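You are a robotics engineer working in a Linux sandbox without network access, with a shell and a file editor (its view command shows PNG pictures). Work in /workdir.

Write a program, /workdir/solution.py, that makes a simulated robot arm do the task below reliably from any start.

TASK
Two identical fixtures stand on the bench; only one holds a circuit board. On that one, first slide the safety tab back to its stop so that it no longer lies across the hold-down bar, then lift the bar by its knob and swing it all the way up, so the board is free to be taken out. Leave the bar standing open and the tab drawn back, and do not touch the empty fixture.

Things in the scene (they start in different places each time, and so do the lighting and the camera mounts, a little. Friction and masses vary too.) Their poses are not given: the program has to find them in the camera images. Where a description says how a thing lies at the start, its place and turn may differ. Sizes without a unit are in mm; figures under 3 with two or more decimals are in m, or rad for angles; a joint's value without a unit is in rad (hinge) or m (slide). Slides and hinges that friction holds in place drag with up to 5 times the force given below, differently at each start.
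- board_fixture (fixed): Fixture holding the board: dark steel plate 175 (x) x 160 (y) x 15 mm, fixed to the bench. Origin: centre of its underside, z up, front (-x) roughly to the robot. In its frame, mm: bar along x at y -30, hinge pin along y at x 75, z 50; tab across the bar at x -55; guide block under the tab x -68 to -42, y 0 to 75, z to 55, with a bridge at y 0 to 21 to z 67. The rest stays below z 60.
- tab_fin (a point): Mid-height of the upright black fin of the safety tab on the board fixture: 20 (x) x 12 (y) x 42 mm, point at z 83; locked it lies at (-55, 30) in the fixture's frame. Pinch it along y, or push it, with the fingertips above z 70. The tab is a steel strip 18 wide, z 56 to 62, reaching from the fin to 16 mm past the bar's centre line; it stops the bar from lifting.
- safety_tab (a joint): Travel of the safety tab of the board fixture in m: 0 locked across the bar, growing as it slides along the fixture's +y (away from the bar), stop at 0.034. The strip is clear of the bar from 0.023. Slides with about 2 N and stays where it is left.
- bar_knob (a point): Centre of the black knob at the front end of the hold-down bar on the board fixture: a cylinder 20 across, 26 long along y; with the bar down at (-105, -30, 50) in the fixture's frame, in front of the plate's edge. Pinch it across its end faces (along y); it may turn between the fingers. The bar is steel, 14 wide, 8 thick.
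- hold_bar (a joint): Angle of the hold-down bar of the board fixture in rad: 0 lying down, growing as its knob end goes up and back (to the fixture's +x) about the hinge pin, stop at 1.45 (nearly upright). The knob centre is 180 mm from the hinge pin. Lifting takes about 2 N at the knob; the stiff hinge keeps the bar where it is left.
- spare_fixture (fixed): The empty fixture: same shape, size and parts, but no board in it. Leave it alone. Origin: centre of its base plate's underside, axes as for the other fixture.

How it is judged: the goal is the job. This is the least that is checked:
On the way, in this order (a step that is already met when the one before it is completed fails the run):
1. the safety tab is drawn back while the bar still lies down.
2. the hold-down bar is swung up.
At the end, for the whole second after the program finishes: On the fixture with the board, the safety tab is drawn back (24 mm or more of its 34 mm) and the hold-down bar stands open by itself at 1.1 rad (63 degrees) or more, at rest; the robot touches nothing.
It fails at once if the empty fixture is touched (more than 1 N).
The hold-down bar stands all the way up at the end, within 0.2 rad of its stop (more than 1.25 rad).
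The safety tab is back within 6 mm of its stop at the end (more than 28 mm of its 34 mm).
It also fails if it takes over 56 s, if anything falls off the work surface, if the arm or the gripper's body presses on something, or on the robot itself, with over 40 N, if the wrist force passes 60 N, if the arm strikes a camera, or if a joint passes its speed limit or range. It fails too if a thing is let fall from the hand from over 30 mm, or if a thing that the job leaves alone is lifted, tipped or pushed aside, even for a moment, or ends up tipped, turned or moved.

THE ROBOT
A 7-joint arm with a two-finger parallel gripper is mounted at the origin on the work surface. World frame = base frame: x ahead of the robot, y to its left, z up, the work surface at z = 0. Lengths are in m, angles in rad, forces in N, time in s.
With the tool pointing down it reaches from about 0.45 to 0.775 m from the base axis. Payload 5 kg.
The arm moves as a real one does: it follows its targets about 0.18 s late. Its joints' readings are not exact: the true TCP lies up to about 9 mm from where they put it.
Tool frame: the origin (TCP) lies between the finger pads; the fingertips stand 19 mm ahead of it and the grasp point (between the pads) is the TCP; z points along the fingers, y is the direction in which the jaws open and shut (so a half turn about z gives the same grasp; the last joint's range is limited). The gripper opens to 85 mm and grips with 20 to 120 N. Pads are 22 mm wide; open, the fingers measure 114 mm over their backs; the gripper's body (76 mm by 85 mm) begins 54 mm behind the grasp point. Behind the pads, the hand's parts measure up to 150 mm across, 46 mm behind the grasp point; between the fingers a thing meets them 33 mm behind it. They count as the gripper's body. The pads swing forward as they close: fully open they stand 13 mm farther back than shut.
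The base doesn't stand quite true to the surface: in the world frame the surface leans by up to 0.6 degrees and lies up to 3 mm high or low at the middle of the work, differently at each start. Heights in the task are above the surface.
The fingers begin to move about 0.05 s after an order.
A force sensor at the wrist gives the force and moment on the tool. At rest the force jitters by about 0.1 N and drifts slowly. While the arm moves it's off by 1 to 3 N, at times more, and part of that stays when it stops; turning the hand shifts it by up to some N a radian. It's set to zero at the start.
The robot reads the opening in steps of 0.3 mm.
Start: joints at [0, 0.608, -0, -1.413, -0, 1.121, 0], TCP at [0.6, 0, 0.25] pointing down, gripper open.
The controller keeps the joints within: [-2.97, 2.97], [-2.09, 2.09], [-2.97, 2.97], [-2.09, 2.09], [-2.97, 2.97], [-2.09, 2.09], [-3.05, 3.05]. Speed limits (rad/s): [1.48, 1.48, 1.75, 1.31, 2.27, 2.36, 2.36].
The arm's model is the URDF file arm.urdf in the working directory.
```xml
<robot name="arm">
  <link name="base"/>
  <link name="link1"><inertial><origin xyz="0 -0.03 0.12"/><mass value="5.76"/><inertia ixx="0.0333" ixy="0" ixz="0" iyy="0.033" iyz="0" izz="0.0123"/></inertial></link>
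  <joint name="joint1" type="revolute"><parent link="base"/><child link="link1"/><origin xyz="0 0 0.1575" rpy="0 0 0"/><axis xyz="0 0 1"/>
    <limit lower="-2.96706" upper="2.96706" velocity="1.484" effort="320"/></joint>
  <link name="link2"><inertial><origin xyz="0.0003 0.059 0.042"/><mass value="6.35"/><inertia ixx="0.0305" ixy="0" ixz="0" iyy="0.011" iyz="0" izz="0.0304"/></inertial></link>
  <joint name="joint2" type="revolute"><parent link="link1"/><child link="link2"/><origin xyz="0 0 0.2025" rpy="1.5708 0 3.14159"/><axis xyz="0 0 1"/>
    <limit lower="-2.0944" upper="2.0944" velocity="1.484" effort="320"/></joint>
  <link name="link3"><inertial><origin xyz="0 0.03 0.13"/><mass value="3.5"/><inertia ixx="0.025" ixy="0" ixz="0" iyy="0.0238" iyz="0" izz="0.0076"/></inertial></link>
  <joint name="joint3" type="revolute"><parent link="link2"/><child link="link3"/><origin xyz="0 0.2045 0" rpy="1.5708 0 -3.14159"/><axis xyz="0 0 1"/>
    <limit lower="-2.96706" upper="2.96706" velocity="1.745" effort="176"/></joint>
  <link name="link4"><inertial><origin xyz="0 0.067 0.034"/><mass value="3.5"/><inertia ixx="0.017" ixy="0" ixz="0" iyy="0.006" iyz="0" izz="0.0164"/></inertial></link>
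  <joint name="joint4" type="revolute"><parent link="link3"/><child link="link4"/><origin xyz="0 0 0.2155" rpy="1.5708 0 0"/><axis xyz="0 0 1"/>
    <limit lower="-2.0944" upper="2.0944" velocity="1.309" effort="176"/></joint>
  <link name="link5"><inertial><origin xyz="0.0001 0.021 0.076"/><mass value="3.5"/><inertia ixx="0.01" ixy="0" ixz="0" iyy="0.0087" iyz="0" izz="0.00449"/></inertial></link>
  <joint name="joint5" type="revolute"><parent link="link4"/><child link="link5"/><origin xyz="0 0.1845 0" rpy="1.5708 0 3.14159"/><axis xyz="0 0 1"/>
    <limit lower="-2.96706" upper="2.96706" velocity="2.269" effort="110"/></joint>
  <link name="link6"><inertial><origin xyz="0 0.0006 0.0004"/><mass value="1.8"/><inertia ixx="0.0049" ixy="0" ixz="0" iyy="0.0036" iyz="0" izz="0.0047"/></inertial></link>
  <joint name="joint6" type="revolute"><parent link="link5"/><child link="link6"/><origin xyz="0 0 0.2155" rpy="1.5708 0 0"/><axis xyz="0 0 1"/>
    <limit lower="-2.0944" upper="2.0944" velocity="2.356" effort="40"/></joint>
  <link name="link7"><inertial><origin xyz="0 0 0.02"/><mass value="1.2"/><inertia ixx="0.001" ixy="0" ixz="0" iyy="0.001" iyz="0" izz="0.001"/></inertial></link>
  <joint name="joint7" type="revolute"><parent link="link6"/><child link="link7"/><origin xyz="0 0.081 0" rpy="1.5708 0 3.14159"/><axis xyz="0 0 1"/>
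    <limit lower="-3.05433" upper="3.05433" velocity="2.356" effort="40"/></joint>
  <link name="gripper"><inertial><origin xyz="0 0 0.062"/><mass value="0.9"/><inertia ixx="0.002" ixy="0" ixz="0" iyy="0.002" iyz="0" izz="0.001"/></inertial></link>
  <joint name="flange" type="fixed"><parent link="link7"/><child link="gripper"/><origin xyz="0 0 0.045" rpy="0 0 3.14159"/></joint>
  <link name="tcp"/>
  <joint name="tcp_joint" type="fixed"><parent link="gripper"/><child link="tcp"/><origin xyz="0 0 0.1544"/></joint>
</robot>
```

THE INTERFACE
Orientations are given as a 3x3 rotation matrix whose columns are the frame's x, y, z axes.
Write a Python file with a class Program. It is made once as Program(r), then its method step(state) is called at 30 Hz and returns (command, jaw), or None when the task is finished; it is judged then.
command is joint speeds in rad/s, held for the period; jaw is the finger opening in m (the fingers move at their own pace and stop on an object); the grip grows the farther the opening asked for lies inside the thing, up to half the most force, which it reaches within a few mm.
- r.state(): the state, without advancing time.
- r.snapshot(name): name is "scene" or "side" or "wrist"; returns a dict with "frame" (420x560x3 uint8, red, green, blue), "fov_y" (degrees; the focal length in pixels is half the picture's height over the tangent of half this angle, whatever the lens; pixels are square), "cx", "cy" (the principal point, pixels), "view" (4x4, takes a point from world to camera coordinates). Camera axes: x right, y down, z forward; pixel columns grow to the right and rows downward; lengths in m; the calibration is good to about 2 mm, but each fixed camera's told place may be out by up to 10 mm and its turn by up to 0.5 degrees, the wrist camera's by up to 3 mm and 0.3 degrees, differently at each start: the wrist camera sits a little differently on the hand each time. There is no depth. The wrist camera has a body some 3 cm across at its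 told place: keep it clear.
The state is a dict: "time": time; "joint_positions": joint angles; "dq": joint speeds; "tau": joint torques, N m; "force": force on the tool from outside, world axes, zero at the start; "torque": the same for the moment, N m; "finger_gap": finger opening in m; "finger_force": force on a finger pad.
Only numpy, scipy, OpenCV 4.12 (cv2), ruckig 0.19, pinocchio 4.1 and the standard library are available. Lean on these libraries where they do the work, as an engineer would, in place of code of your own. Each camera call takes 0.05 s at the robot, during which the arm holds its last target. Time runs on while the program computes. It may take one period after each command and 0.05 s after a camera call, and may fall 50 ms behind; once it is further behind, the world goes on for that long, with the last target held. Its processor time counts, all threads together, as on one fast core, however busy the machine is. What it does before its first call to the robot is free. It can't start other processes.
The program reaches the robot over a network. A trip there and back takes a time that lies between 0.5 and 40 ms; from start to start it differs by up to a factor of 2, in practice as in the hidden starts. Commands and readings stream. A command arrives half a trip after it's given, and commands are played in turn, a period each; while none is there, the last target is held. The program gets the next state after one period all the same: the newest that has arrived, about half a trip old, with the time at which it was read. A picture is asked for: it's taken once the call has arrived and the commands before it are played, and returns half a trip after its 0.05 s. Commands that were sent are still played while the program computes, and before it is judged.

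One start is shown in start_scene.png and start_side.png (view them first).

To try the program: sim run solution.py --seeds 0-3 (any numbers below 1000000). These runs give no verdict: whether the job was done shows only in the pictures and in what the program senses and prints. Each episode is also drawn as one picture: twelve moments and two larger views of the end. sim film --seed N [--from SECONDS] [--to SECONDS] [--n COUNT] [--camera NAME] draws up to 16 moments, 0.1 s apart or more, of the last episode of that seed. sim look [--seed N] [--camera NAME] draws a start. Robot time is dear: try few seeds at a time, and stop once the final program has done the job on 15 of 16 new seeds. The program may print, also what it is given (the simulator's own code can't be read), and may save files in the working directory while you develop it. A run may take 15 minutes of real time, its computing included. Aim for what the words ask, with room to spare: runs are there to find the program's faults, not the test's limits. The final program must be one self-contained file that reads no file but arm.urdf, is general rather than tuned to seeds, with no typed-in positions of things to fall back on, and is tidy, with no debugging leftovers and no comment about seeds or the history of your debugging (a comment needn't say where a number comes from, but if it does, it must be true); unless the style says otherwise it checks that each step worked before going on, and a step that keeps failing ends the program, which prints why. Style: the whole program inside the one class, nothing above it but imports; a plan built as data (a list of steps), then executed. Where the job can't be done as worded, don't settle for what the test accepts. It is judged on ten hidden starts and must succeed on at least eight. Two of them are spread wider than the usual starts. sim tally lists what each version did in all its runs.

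View /workdir/start_scene.png

View /workdir/start_side.png

```bash
cd /workdir; ls -la; sim --help; sim run --help; sim look --help; sim film --help; nproc; python3 -V
```

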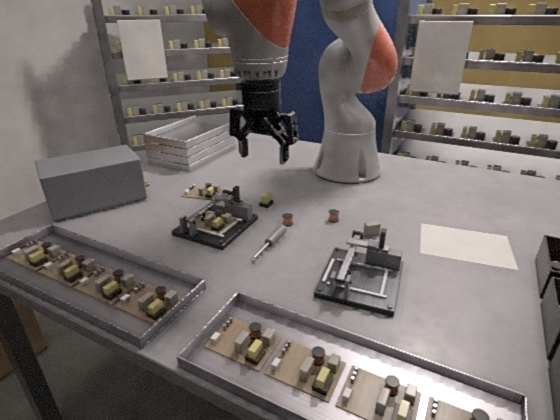

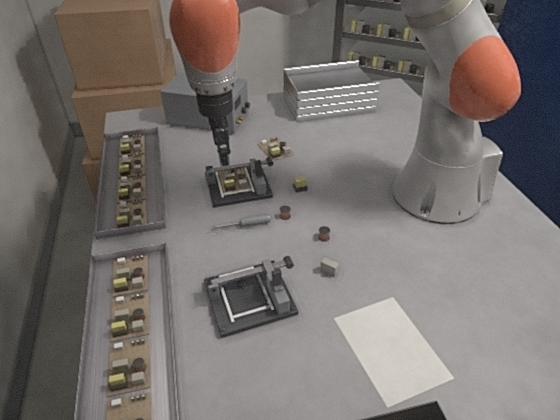

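```text
total 680
drwxr-xr-x  3 agent agent   4096 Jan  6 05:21 .
drwxr-xr-x 23 root  root    4096 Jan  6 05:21 ..
-rw-r--r--  1 agent agent   3293 Jan  1  1970 arm.urdf
drwxr-xr-x  2 agent agent   4096 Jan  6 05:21 pics
-rw-r--r--  1 agent agent 348968 Jan  1  1970 start_scene.png
-rw-r--r--  1 agent agent 326389 Jan  1  1970 start_side.png
usage: sim [-h] {run,look,film,tally} ...

positional arguments:
  {run,look,film,tally}

options:
  -h, --help            show this help message and exit
usage: sim run [-h] [--seeds SEEDS] [--film] program

positional arguments:
  program

options:
  -h, --help     show this help message and exit
  --seeds SEEDS
  --film
usage: sim look [-h] [--seed SEED] [--camera CAMERA]

options:
  -h, --help       show this help message and exit
  --seed SEED
  --camera CAMERA
usage: sim film [-h] [--seed SEED] [--from START] [--to STOP] [--n N]
                [--camera CAMERA]

options:
  -h, --help       show this help message and exit
  --seed SEED
  --from START
  --to STOP
  --n N
  --camera CAMERA
4
Python 3.13.15
```

```bash
cd /workdir; sim look --seed 0 --camera wrist; sim look --seed 1; sim look --seed 2 --camera side; ls -la pics; sim tally; python3 -c "import cv2,scipy,numpy,pinocchio,ruckig;print(cv2.__version__,scipy.__version__,numpy.__version__)"; pip list 2>/dev/null
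```

```text
picture: /workdir/pics/look_1.png
picture: /workdir/pics/look_2.png
picture: /workdir/pics/look_3.png
total 980
drwxr-xr-x 2 agent agent   4096 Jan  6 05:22 .
drwxr-xr-x 3 agent agent   4096 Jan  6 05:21 ..
-rw-r--r-- 1 agent agent 316899 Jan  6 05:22 look_1.png
-rw-r--r-- 1 agent agent 348402 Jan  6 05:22 look_2.png
-rw-r--r-- 1 agent agent 323019 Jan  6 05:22 look_3.png
no runs yet
4.12.0 1.16.1 2.3.5
```

View /workdir/pics/look_1.png

View /workdir/pics/look_2.png

View /workdir/pics/look_3.png

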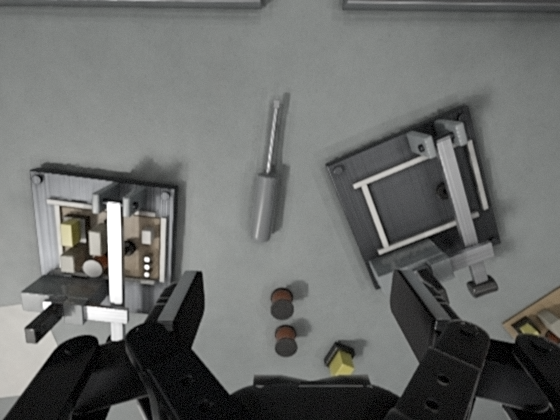

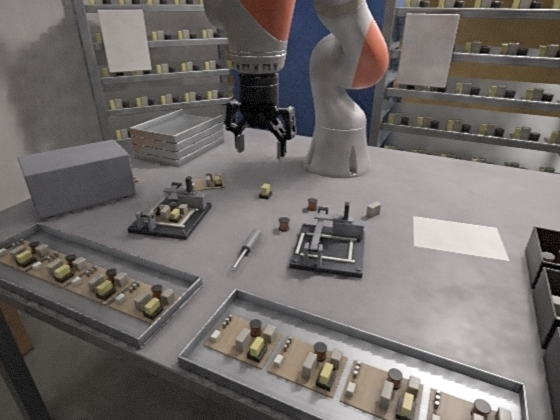

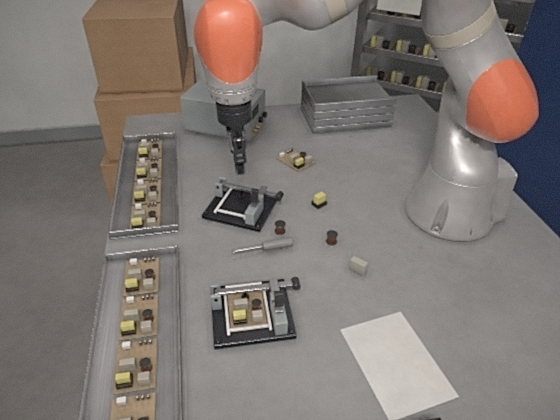

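```bash
mkdir -p /workdir/dev/data; cd /workdir; cat > dev/collect.py <<'EOF'
import numpy as np, pinocchio as pin, pickle, time, os
class Program:
    def __init__(s, r):
        s.r=r; s.m=pin.buildModelFromUrdf('arm.urdf'); s.d=s.m.createData(); s.f=s.m.getFrameId('tcp')
        s.g=s.run(); s.out=[]
    def fk(s,q):
        pin.framesForwardKinematics(s.m,s.d,q); return s.d.oMf[s.f].homogeneous.copy()
    def ik(s,T,q):
        q=q.copy()
        for i in range(50):
            A=s.fk(q); e=np.r_[T[:3,3]-A[:3,3],pin.log3(T[:3,:3]@A[:3,:3].T)]
            J=pin.computeFrameJacobian(s.m,s.d,q,s.f,pin.LOCAL_WORLD_ALIGNED)
            q+=J.T@np.linalg.solve(J@J.T+1e-4*np.eye(6),e)
        return q
    def snap(s,n):
        p=s.r.snapshot(n); p['name']=n; p['q']=np.array(s.st['joint_positions']); p['T']=s.fk(p['q']); s.out.append(p)
        return p
    def run(s):
        q=np.array(s.st['joint_positions']); T0=s.fk(q)
        print(s.st); print(T0)
        for n in ('scene','side','wrist'):
            p=s.snap(n); print(n,p['fov_y'],p['cx'],p['cy'],p.keys()); print(np.linalg.inv(p['view']).round(4))
        print((np.linalg.inv(T0)@np.linalg.inv(p['view'])).round(4))
        for P in ([.56,0,.34],[.55,.17,.22],[.55,-.17,.22]):
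            T=T0.copy(); T[:3,3]=P; q1=s.ik(T,q); N=45
            for i in range(N):
                u=lambda t:t**3*(10-15*t+6*t*t)
                yield (q1-q)*(u((i+1)/N)-u(i/N))*30,0.085
            q=q1
            for i in range(15): yield np.zeros(7),0.085
            p=s.snap('wrist'); print(s.st['time'],np.abs(p['q']-q).max(),s.st['force']); print((np.linalg.inv(p['T'])@np.linalg.inv(p['view'])).round(4))
        pickle.dump(s.out,open('dev/data/c_%d.pkl'%(time.time()*1000),'wb'))
    def step(s,st):
        s.st=st; return next(s.g,None)
EOF
time sim run dev/collect.py --seeds 0-1; ls dev/data
```

```text
seed 0: ran (7.71 s)
  peaks (forces smoothed over 0.04 s; joint_speed as a share of its limit): {'wrist_N': 1.71, 'joint_speed': 0.45}
  printed:
    {'time': 0.0, 'joint_positions': array([-2.63949979e-05,  6.07785339e-01,  5.04972241e-05, -1.41318964e+00,
           -1.45731178e-07,  1.12053096e+00,  4.99539457e-05]), 'dq': array([-0.00369604, -0.00179915, -0.00320535, -0.00021139,  0.00179382,
            0.00588618,  0.00055951]), 'tau': array([-3.59892426e-01, -5.81322928e+01, -5.80717563e-01,  2.37485483e+01,
           -6.58602187e-01,  4.00100820e-02,  3.79671700e-02]), 'force': array([0., 0., 0.]), 'torque': array([-0.00404878, -0.0026189 , -0.00609   ]), 'finger_force': 0.0, 'finger_gap': 0.08539999999999999}
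    [[ 9.99999996e-01 -3.24127260e-05  8.40634402e-05  6.00012209e-01]
     [-3.24152974e-05 -9.99999999e-01  3.05876378e-05  1.15599302e-05]
     [ 8.40624487e-05 -3.05903626e-05 -9.99999996e-01  2.50331826e-01]
     [ 0.00000000e+00  0.00000000e+00  0.00000000e+00  1.00000000e+00]]
    scene 57.78848985276671 280.9794600420946 204.5938912497036 dict_keys(['frame', 'fov_y', 'cx', 'cy', 'view', 'name', 'q', 'T'])
    [[-0.45    0.4393 -0.7775  1.2483]
     [ 0.8929  0.2372 -0.3828  0.3693]
     [ 0.0163 -0.8665 -0.499   0.5681]
     [ 0.      0.      0.      1.    ]]
    side 50.47101499949425 273.03345783819907 203.16775158916505 dict_keys(['frame', 'fov_y', 'cx', 'cy', 'view', 'name', 'q', 'T'])
    [[-0.9817  0.1017 -0.1611  0.6802]
     [ 0.1894  0.6153 -0.7652  0.8515]
     [ 0.0213 -0.7817 -0.6233  0.787 ]
     [ 0.      0.      0.      1.    ]]
    wrist 66.30676443531677 279.41789643867895 206.0099271186499 dict_keys(['frame', 'fov_y', 'cx', 'cy', 'view', 'name', 'q', 'T'])
    [[ 0.     -0.9517 -0.3072  0.6791]
     [-1.     -0.     -0.      0.0055]
     [-0.      0.3072 -0.9517  0.3735]
     [ 0.      0.      0.      1.    ]]
    [[ 1.000e-04 -9.516e-01 -3.072e-01  7.910e-02]
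     [ 1.000e+00  1.000e-04  0.000e+00 -5.500e-03]
     [-0.000e+00 -3.072e-01  9.516e-01 -1.232e-01]
     [ 0.000e+00  0.000e+00  0.000e+00  1.000e+00]]
    2.2 0.00011463018226616083 [ 0.02990259  0.26264279 -0.53516356]
    [[-0.     -0.9517 -0.3072  0.0791]
     [ 1.     -0.     -0.     -0.0055]
     [ 0.     -0.3072  0.9517 -0.1232]
     [ 0.      0.      0.      1.    ]]
    4.2667 0.00014953849174231815 [-0.12467195  0.19458374 -0.00326524]
    [[-0.     -0.9517 -0.3071  0.0791]
     [ 1.     -0.     -0.     -0.0055]
     [ 0.     -0.3071  0.9517 -0.1232]
     [ 0.      0.      0.      1.    ]]
    6.3333 9.488833101478633e-05 [ 0.04574721  0.26912203 -0.30791124]
    [[ 1.000e-04 -9.517e-01 -3.071e-01  7.910e-02]
     [ 1.000e+00  1.000e-04  1.000e-04 -5.500e-03]
     [-0.000e+00 -3.071e-01  9.517e-01 -1.232e-01]
     [ 0.000e+00  0.000e+00  0.000e+00  1.000e+00]]
seed 1: ran (7.7 s)
  peaks (forces smoothed over 0.04 s; joint_speed as a share of its limit): {'wrist_N': 1.71, 'joint_speed': 0.45}
  printed:
    {'time': 0.0, 'joint_positions': array([ 5.61739920e-06,  6.07814729e-01,  5.92024306e-06, -1.41322151e+00,
            8.94756802e-06,  1.12061560e+00, -1.34027198e-05]), 'dq': array([-0.00322332, -0.00031882,  0.004368  ,  0.00347937,  0.00207845,
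            0.00330552,  0.00174236]), 'tau': array([-4.69739388e-03, -5.78070517e+01, -3.88369275e-01,  2.39149091e+01,
           -6.09057951e-01,  3.34889322e-02,  3.73407126e-02]), 'force': array([0., 0., 0.]), 'torque': array([ 0.00600968, -0.01374987,  0.00406804]), 'finger_force': 0.0, 'finger_gap': 0.08539999999999999}
    [[ 9.99999998e-01  2.24052964e-05 -6.18424831e-05  5.99970767e-01]
     [ 2.24061200e-05 -1.00000000e+00  1.33176687e-05  8.31471277e-06]
     [-6.18421847e-05 -1.33190543e-05 -9.99999998e-01  2.50302713e-01]
     [ 0.00000000e+00  0.00000000e+00  0.00000000e+00  1.00000000e+00]]
    scene 57.78848985276671 280.9794600420946 204.5938912497036 dict_keys(['frame', 'fov_y', 'cx', 'cy', 'view', 'name', 'q', 'T'])
    [[-0.4219  0.4236 -0.8016  1.257 ]
     [ 0.9066  0.209  -0.3667  0.3525]
     [ 0.0122 -0.8814 -0.4722  0.5145]
     [ 0.      0.      0.      1.    ]]
    side 50.47101499949425 273.03345783819907 203.16775158916505 dict_keys(['frame', 'fov_y', 'cx', 'cy', 'view', 'name', 'q', 'T'])
    [[-0.9752  0.1438 -0.1685  0.6864]
     [ 0.2213  0.6051 -0.7648  0.8702]
     [-0.008  -0.7831 -0.6219  0.7922]
     [ 0.      0.      0.      1.    ]]
    wrist 66.30676443531677 279.41789643867895 206.0099271186499 dict_keys(['frame', 'fov_y', 'cx', 'cy', 'view', 'name', 'q', 'T'])
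    [[ 0.     -0.9517 -0.3072  0.6791]
     [-1.     -0.     -0.      0.0055]
     [-0.      0.3072 -0.9517  0.3735]
     [ 0.      0.      0.      1.    ]]
    [[ 0.     -0.9517 -0.3071  0.0791]
     [ 1.      0.      0.     -0.0055]
     [-0.     -0.3071  0.9517 -0.1232]
     [ 0.      0.      0.      1.    ]]
    2.1917 3.760970339383718e-05 [-0.05036762  0.14764151  0.03945182]
    [[ 0.     -0.9517 -0.3071  0.0791]
     [ 1.      0.     -0.     -0.0055]
     [ 0.     -0.3071  0.9517 -0.1232]
     [ 0.      0.      0.      1.    ]]
    4.2583 6.632490285085613e-05 [ 0.04084141  0.06222776 -0.02338136]
    [[-0.     -0.9516 -0.3072  0.0791]
     [ 1.     -0.      0.     -0.0055]
     [-0.     -0.3072  0.9516 -0.1232]
     [ 0.      0.      0.      1.    ]]
    6.325 6.762213668926043e-05 [-0.03744337  0.3003639  -0.0955002 ]
    [[ 0.     -0.9516 -0.3072  0.0791]
     [ 1.      0.     -0.     -0.0055]
     [ 0.     -0.3072  0.9516 -0.1232]
     [ 0.      0.      0.      1.    ]]
seed 0 drawn, picture: /workdir/pics/film_2_0.png
seed 1 drawn, picture: /workdir/pics/film_2_1.png
2 run
c_1799212965938.pkl
c_1799212965981.pkl

real	0m13.415s
user	0m0.039s
sys	0m0.007s
```

```bash
cd /workdir; cat > dev/show.py <<'EOF'
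import pickle,sys,cv2,numpy as np
D=pickle.load(open(sys.argv[1],'rb'))
ims=[cv2.resize(p['frame'][...,::-1],None,fx=1.6,fy=1.6,interpolation=cv2.INTER_CUBIC) for p in D if p['name']=='wrist']
cv2.imwrite(sys.argv[2],np.vstack([np.hstack(ims[:2]),np.hstack(ims[2:4])]))
EOF
i=0; for f in dev/data/c_*; do python3 dev/show.py $f dev/v$i.png; i=$((i+1)); done
```

View /workdir/dev/v0.png

View /workdir/dev/v1.png

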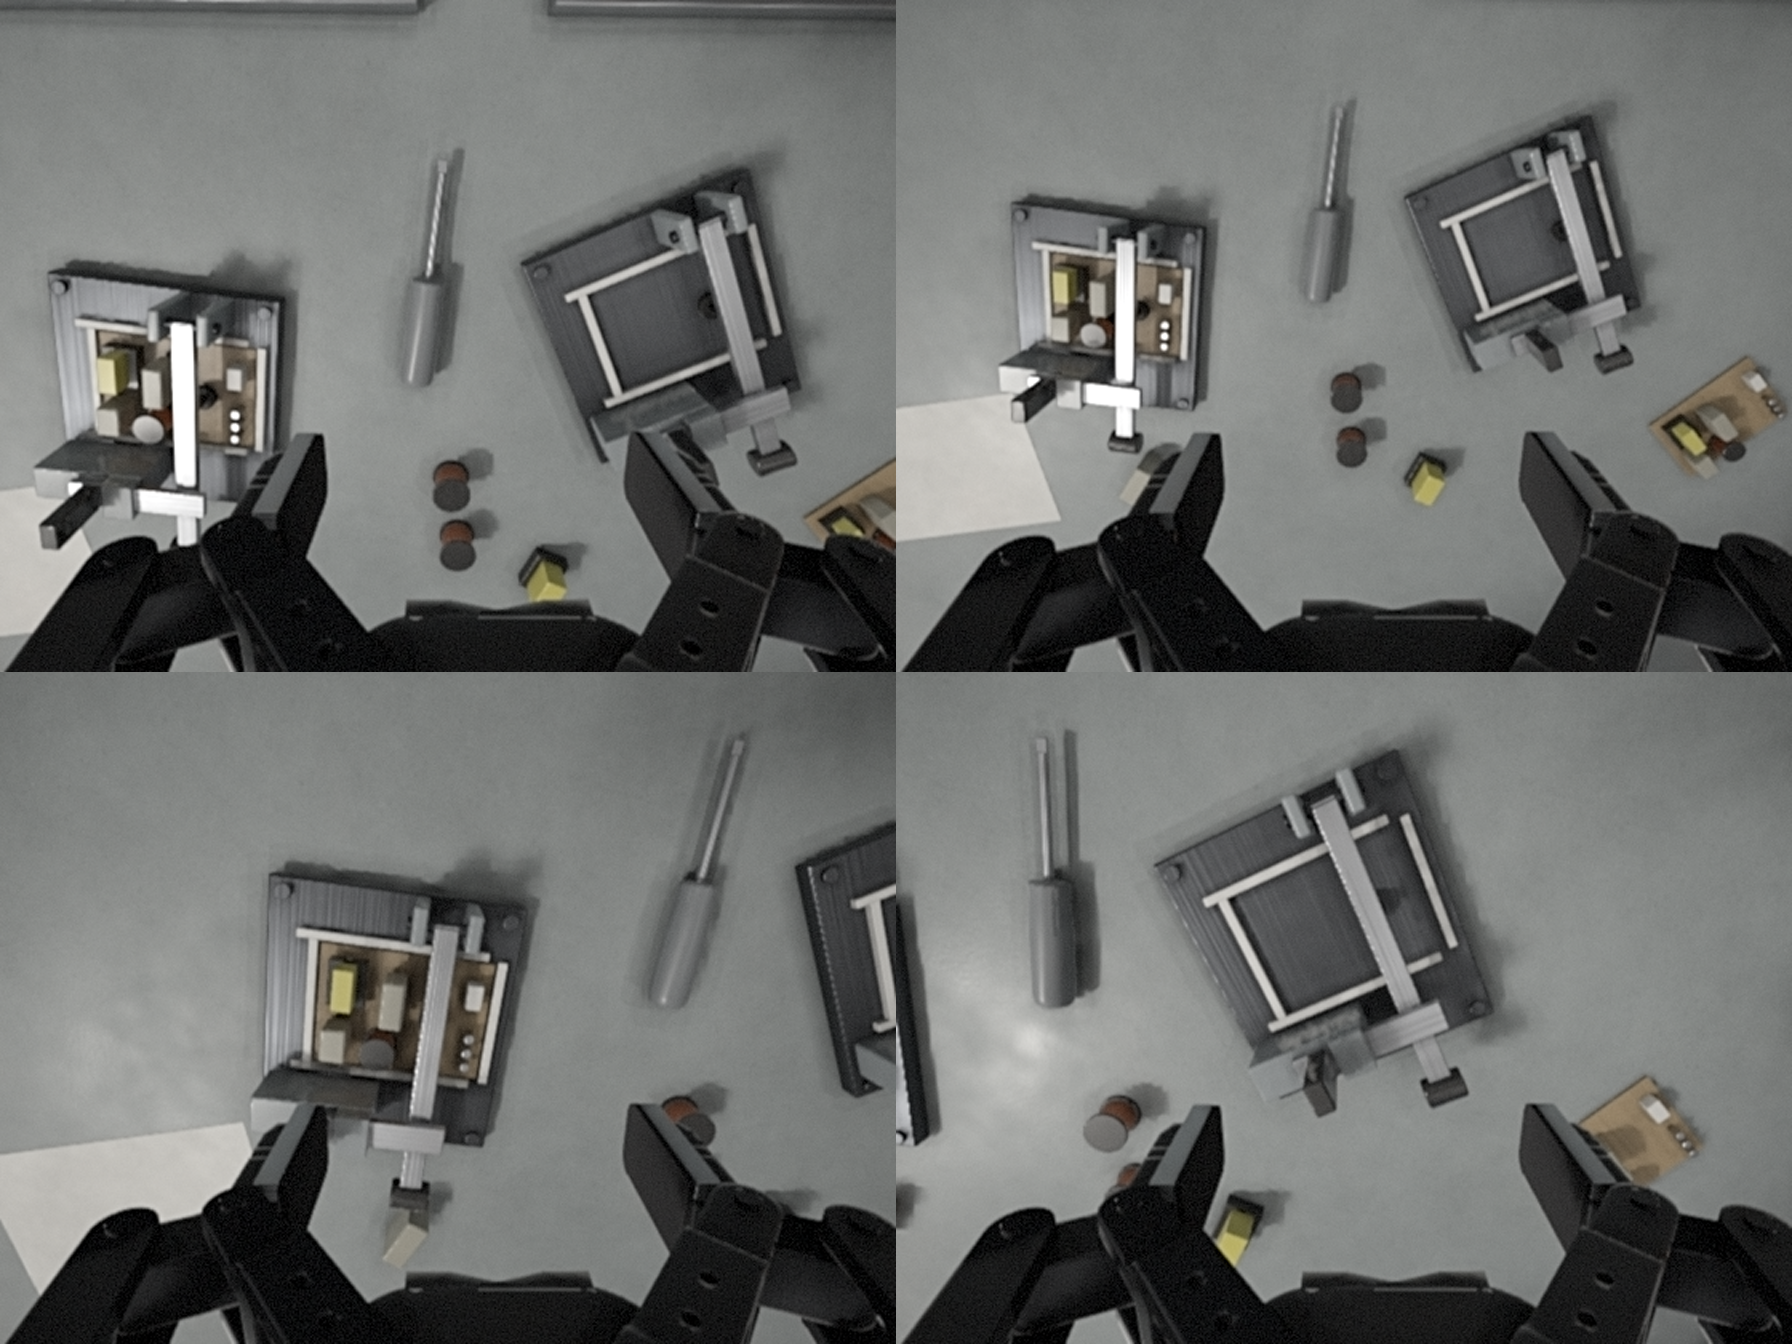

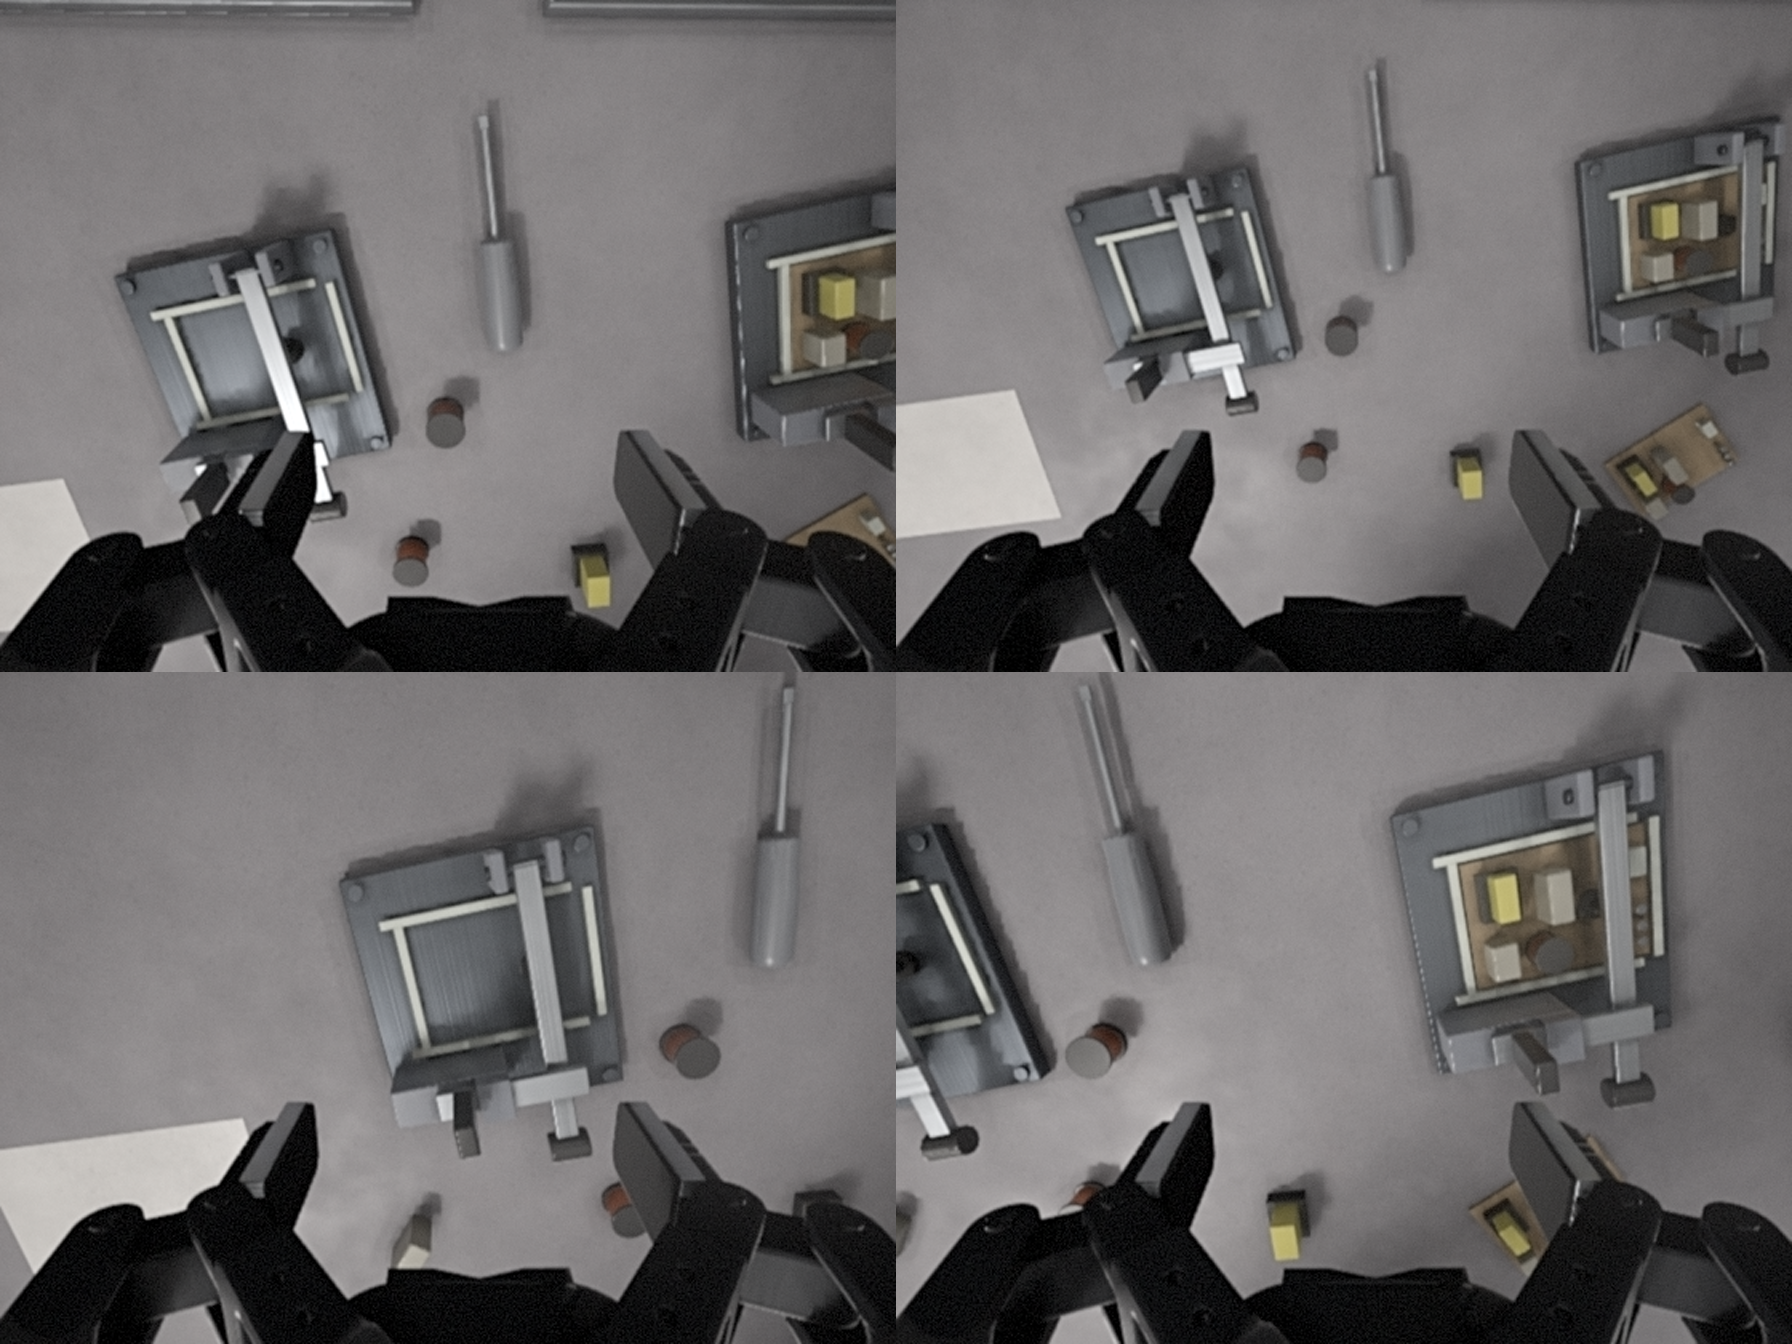

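```bash
cd /workdir; cat > dev/zoom.py <<'EOF'
import pickle,sys,cv2,numpy as np,glob
F=sorted(glob.glob('dev/data/c_*'))
def z(f,i,x0,y0,w=230,h=260,k=4):
    p=pickle.load(open(F[f],'rb'))[i]
    im=cv2.resize(p['frame'][y0:y0+h,x0:x0+w,::-1],None,fx=k,fy=k,interpolation=cv2.INTER_CUBIC)
    im=(255*(im/255.)**.8).astype(np.uint8)
    for x in range(0,w,20): cv2.putText(im,str(x+x0),(x*k,12),0,.4,(0,255,255)); cv2.line(im,(x*k+k//2,0),(x*k+k//2,20),(0,255,255))
    for y in range(0,h,20): cv2.putText(im,str(y+y0),(0,y*k),0,.4,(0,255,255)); cv2.line(im,(0,y*k+k//2),(20,y*k+k//2),(0,255,255))
    return im
cv2.imwrite('dev/z.png',np.hstack([z(0,5,150,30),z(1,4,190,70)]))
EOF
python3 dev/zoom.py
```

View /workdir/dev/z.png

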